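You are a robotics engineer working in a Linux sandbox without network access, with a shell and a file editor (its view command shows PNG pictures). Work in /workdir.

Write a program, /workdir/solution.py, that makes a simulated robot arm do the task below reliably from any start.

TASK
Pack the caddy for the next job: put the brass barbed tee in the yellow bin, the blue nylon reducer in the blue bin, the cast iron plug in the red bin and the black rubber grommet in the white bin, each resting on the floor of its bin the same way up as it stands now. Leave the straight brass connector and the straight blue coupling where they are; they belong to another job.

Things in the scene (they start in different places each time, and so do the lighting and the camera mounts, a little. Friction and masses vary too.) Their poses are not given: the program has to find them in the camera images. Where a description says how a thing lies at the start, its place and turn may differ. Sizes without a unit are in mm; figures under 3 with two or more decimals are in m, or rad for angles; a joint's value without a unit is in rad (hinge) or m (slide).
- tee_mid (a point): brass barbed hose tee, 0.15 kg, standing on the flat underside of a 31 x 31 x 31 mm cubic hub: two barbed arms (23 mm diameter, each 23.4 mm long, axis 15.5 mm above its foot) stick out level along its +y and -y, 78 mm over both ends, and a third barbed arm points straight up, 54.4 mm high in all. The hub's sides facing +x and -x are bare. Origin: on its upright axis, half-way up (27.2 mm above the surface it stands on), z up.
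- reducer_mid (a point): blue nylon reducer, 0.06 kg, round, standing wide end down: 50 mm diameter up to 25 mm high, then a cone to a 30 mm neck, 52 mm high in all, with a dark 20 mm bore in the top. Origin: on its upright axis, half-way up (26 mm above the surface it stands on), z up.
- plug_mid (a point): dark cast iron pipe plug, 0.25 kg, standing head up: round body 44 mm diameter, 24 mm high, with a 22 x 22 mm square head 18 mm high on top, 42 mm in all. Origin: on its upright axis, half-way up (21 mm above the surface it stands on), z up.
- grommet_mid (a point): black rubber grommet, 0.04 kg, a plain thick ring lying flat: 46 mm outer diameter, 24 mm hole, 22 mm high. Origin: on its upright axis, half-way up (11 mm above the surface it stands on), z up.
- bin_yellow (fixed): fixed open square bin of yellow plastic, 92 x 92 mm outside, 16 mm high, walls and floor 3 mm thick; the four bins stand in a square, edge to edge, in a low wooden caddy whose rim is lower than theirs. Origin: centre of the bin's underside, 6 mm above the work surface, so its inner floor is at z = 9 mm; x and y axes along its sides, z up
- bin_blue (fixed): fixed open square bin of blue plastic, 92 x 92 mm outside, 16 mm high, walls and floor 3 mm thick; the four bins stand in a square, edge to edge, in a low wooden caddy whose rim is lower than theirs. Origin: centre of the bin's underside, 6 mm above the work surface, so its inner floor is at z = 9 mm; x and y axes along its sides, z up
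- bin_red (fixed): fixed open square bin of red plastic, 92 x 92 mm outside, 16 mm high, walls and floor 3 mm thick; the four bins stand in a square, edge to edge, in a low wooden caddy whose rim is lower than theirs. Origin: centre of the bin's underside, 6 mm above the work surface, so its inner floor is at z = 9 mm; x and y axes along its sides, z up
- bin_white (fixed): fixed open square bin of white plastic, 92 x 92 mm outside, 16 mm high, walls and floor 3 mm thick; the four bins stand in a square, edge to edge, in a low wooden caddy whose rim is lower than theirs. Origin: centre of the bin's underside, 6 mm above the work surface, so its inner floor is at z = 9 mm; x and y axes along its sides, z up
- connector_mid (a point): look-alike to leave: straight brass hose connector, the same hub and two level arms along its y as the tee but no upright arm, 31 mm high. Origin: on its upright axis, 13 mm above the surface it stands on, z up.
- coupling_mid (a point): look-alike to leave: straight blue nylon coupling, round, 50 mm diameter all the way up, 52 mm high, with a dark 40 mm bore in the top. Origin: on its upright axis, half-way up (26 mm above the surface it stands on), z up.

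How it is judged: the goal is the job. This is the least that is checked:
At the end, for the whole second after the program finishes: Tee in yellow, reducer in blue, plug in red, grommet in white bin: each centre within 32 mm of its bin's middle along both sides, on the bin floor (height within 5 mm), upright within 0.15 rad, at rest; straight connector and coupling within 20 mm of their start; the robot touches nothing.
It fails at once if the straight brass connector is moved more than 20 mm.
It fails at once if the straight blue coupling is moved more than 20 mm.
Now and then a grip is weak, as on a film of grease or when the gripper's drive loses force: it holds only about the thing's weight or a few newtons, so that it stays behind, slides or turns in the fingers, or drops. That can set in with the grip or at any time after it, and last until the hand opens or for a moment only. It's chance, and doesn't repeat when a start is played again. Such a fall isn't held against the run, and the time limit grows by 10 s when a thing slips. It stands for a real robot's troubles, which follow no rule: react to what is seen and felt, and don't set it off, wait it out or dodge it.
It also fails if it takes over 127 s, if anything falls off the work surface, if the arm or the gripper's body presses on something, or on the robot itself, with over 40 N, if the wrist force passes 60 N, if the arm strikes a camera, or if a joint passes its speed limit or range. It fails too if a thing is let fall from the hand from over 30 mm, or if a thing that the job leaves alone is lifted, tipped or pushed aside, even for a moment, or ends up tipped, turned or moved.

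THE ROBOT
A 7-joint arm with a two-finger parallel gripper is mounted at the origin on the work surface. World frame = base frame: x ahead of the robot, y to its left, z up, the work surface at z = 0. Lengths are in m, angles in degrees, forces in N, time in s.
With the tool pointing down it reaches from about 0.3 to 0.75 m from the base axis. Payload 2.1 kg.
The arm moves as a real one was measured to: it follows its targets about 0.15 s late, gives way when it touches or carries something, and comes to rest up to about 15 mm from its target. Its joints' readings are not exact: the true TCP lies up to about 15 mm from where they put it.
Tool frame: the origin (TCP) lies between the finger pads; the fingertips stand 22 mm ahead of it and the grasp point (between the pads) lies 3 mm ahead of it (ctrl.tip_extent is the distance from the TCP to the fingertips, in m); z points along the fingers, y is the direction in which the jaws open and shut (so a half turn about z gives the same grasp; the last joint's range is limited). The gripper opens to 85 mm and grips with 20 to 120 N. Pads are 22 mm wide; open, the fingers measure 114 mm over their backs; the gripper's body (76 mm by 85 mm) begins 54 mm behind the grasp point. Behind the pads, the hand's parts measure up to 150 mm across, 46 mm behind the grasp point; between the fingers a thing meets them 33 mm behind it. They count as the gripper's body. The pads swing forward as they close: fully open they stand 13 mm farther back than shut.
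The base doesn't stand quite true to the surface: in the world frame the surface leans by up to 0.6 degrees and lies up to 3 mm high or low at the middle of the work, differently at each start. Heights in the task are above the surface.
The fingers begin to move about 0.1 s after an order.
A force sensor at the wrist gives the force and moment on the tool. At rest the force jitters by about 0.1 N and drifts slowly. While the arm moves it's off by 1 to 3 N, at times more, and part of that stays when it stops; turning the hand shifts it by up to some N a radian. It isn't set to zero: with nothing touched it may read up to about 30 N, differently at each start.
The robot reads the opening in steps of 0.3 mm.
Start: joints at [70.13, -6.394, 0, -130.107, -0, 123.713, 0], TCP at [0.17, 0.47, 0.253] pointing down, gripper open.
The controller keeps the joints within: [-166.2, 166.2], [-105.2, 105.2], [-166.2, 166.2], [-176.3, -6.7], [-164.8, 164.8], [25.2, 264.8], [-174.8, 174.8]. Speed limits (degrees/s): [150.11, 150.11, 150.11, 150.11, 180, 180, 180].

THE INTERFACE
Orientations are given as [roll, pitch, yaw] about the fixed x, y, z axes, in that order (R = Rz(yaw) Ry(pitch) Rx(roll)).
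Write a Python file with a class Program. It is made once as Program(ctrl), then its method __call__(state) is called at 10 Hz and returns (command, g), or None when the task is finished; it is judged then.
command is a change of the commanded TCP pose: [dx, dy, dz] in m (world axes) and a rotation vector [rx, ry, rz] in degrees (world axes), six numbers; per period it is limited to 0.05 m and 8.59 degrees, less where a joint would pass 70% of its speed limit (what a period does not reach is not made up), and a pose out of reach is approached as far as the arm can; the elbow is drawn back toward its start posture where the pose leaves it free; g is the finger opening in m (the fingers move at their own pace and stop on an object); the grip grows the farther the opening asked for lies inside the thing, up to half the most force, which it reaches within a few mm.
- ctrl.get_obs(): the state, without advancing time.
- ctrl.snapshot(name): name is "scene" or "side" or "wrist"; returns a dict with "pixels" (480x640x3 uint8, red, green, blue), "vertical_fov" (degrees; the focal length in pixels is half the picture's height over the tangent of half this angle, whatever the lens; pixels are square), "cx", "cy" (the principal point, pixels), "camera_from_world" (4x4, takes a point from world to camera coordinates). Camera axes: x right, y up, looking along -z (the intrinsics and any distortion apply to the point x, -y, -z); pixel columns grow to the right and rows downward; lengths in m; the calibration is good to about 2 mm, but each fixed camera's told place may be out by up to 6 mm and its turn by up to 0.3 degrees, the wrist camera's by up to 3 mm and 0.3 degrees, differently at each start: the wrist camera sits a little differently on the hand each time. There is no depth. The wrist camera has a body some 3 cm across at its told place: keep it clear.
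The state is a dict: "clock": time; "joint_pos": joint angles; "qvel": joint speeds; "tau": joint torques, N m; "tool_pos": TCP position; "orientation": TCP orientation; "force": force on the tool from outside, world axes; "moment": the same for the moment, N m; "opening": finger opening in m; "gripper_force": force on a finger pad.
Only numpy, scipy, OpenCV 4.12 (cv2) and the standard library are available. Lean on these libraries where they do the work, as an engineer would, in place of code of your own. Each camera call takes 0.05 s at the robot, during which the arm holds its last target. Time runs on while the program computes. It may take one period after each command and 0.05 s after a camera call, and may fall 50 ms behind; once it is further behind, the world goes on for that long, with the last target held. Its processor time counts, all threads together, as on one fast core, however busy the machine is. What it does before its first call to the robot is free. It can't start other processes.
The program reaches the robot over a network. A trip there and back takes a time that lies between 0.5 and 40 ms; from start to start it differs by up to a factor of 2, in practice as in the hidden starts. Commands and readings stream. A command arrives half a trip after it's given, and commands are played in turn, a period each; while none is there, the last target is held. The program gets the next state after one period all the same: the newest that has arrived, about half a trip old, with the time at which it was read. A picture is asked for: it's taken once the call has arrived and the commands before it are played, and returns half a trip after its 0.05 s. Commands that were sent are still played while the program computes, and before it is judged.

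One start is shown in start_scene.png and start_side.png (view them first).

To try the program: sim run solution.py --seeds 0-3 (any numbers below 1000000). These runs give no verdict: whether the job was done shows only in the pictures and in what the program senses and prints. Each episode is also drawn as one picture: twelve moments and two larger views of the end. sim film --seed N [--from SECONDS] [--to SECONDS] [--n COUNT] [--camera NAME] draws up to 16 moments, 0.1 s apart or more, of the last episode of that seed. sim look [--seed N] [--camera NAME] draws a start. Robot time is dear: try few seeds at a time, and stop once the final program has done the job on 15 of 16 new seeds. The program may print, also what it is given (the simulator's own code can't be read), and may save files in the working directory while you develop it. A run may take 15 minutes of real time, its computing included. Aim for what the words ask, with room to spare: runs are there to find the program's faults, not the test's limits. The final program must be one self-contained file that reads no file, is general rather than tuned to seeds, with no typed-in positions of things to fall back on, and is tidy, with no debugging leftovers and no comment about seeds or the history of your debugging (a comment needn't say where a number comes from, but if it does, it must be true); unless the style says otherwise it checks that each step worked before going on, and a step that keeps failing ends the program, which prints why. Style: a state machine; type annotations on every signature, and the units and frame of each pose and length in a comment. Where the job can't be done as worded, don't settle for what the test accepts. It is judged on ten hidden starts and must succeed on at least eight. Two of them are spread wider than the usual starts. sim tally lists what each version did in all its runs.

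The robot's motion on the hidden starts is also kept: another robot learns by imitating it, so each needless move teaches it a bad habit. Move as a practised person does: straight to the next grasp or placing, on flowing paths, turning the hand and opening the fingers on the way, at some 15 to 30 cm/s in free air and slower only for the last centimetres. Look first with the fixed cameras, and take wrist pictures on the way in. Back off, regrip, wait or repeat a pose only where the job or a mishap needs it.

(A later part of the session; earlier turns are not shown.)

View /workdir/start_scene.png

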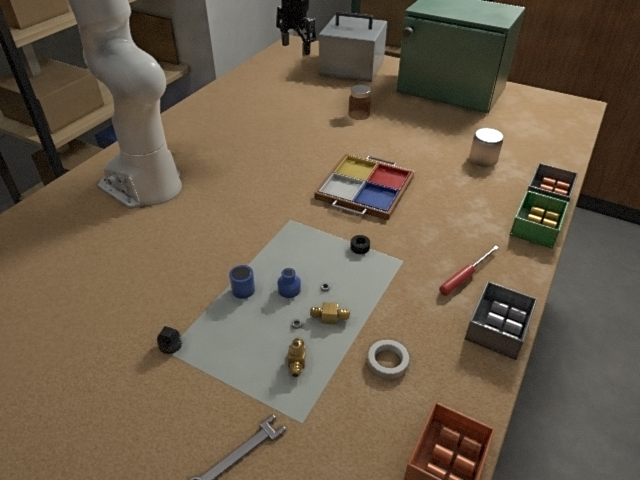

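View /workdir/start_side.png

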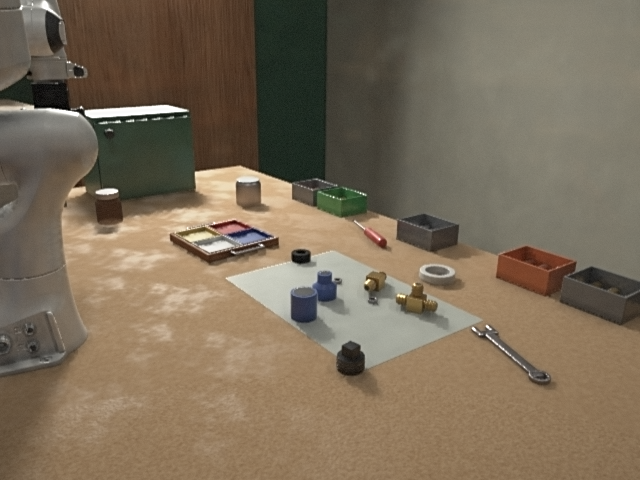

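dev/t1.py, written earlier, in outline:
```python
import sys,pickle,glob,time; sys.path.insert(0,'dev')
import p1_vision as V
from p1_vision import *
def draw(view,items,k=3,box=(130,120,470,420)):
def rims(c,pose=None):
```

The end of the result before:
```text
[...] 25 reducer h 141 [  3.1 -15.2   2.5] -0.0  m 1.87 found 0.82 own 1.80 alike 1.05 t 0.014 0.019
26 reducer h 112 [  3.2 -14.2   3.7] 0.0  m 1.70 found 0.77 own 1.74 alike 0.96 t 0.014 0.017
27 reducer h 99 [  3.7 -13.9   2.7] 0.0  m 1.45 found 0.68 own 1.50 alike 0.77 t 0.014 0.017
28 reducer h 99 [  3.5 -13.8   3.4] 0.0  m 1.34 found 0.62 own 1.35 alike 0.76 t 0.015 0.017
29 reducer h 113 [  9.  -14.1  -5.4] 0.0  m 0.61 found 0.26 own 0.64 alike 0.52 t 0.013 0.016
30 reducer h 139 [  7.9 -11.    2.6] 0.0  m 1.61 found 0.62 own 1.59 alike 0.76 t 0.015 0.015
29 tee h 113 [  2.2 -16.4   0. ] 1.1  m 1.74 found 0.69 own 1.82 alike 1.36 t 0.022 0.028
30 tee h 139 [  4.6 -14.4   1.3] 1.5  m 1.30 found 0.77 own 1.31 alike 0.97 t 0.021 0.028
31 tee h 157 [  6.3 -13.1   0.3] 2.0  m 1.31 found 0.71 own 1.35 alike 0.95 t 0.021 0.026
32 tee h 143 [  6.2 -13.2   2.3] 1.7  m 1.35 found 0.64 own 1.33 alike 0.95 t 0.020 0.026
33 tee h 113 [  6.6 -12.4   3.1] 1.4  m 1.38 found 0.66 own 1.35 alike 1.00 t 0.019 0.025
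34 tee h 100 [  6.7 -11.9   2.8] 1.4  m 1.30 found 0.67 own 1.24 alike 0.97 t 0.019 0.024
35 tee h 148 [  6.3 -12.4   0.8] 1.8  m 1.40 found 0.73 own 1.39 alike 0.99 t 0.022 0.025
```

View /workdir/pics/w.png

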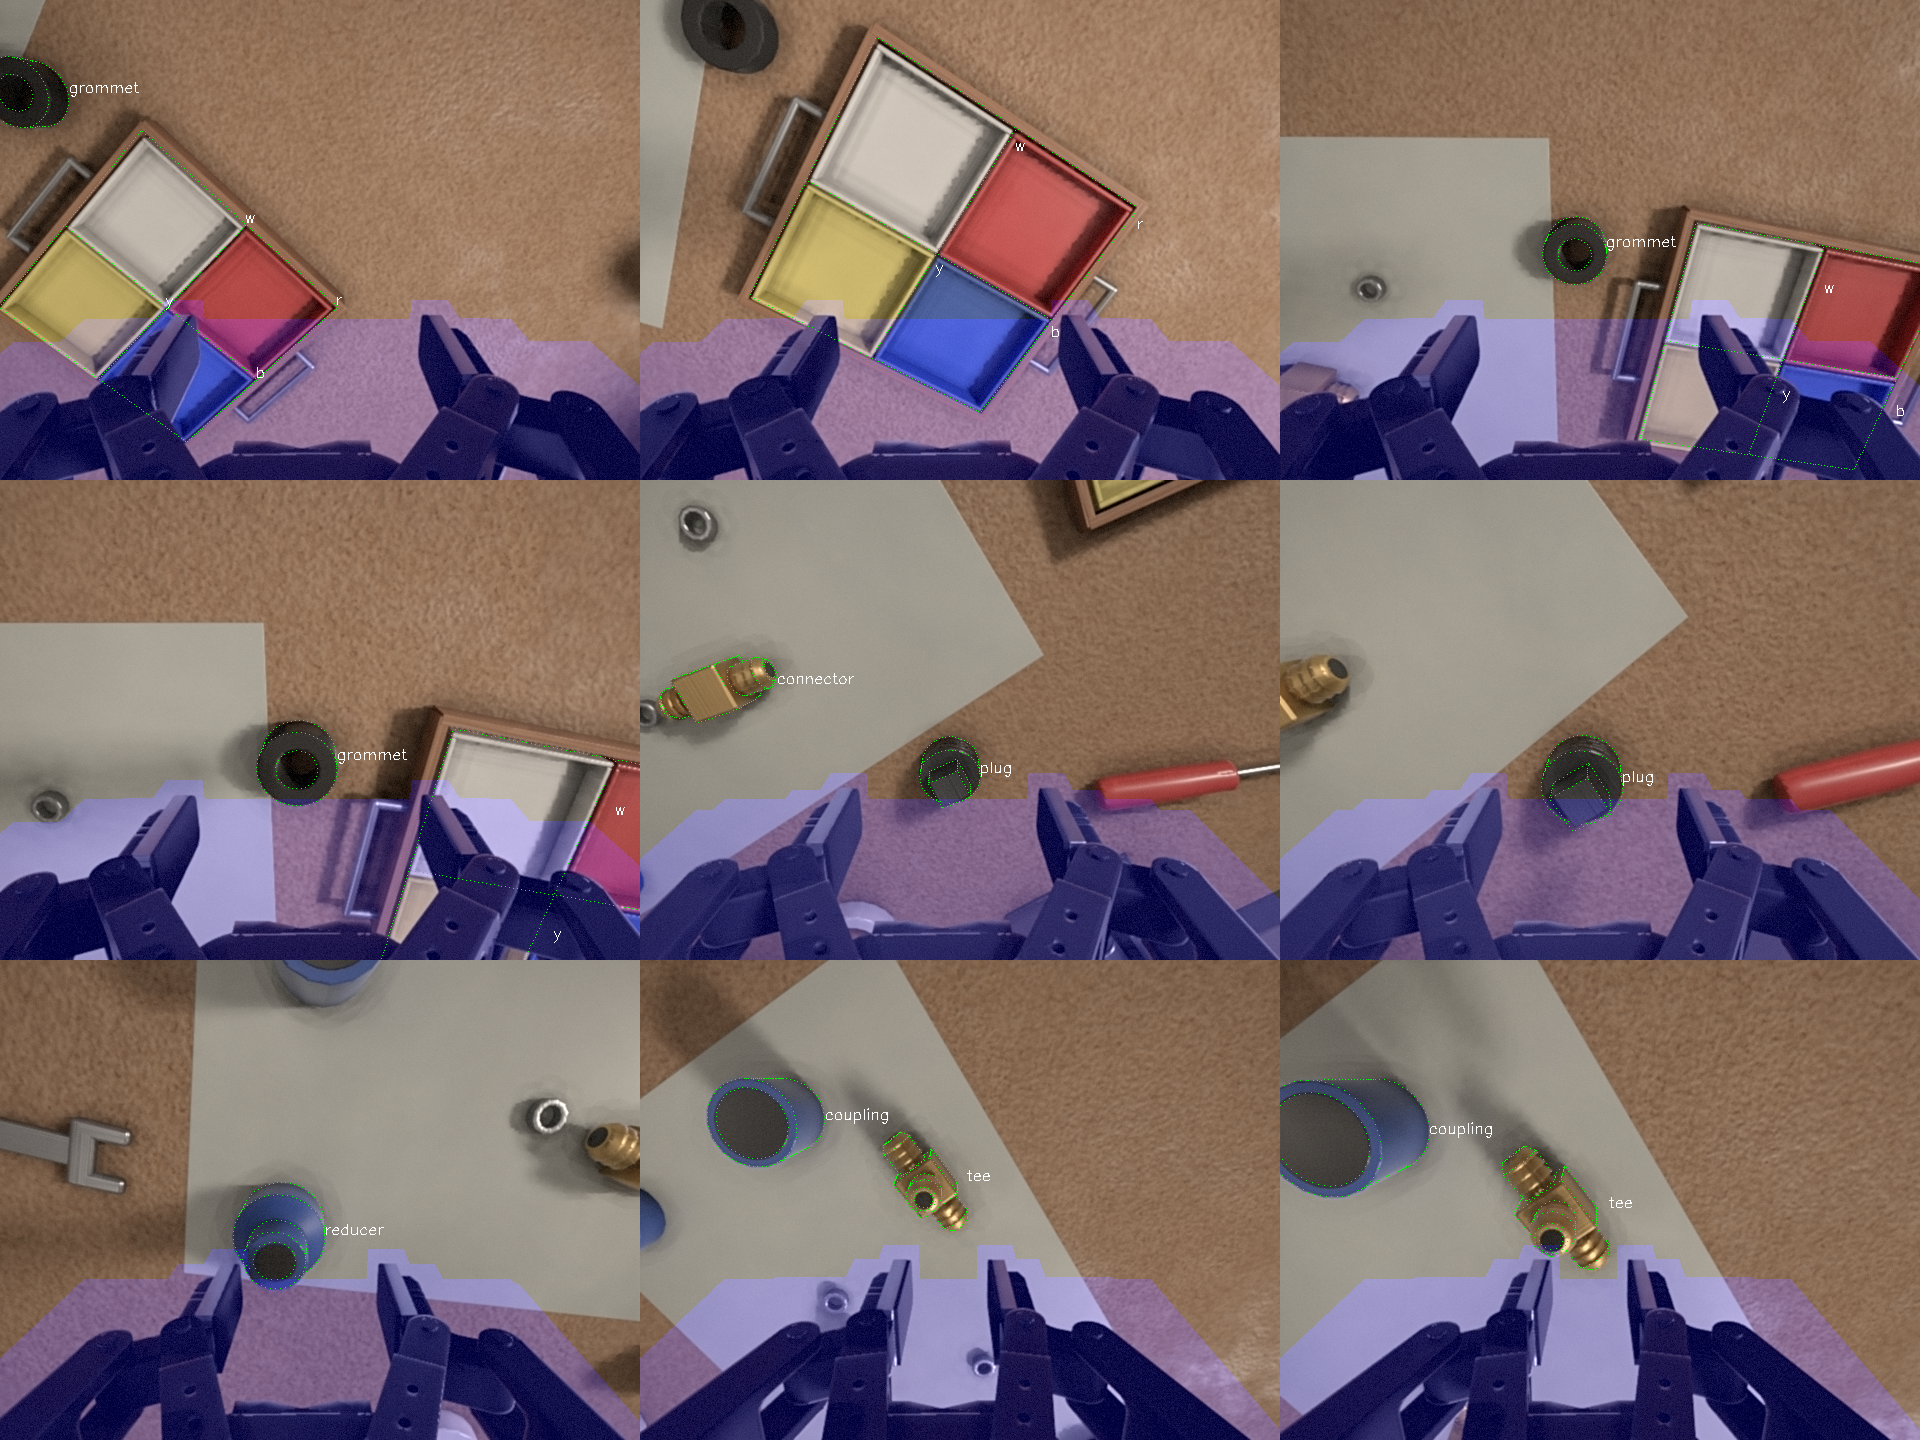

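```bash
cd /workdir; cat > dev/t4.py <<'E'
import sys,pickle,glob,time; sys.path.insert(0,'dev')
from t1 import *
d=pickle.load(open('data/start%03d.pkl'%int(sys.argv[1]),'rb'));vs=[View.of(d[c]) for c in ('scene','side')]
om=V.measure;L=[]
def m(a,b,kind,*r):
    f=om(a,b,kind,*r);L.append((kind,f));return f
V.measure=m
c=find_caddy(vs[0]);c0=vs[1].centre.copy();P=find_parts(*vs,c);print(vs[1].centre-c0)
rows=[]
for k,f in L:
  if k.colour=='brass' and f.score>.5:
    r=[]
    for v in vs:
        g=match(v,k.shape,k.colour,[f.pose],.004);print(k.name,f.pose[:2,3],g.score,match(v,k.shape,'',[f.pose],.004).score)
        u=v.project(apply(f.pose,k.shape.middle)).astype(int)
        r.append(draw(v,[('',k.shape.visible_edges(g.pose,v.eye)[0])],6,(u[0]-30,u[1]-30,u[0]+30,u[1]+30)))
    rows.append(np.vstack(r))
cv2.imwrite('pics/f.png',np.hstack(rows))
E
python3 dev/t4.py 2
```

View /workdir/pics/f.png

```text
[-1.00716729  3.12464556]
tee [0.62465402 0.08583686] 0.840685248374939 0.3450964391231537
tee [0.62465402 0.08583686] 0.865700900554657 0.49076607823371887
tee [ 0.47907592 -0.15549374] 1.3961189985275269 1.1284414529800415
tee [ 0.47907592 -0.15549374] 0.8242716789245605 0.6630066633224487
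connector [0.62444312 0.08998215] 0.8626346588134766 0.36937376856803894
connector [0.62444312 0.08998215] 0.8339271545410156 0.544227123260498
connector [ 0.47887489 -0.15576508] 1.31862473487854 1.0431653261184692
connector [ 0.47887489 -0.15576508] 0.8966026306152344 0.6520899534225464
```

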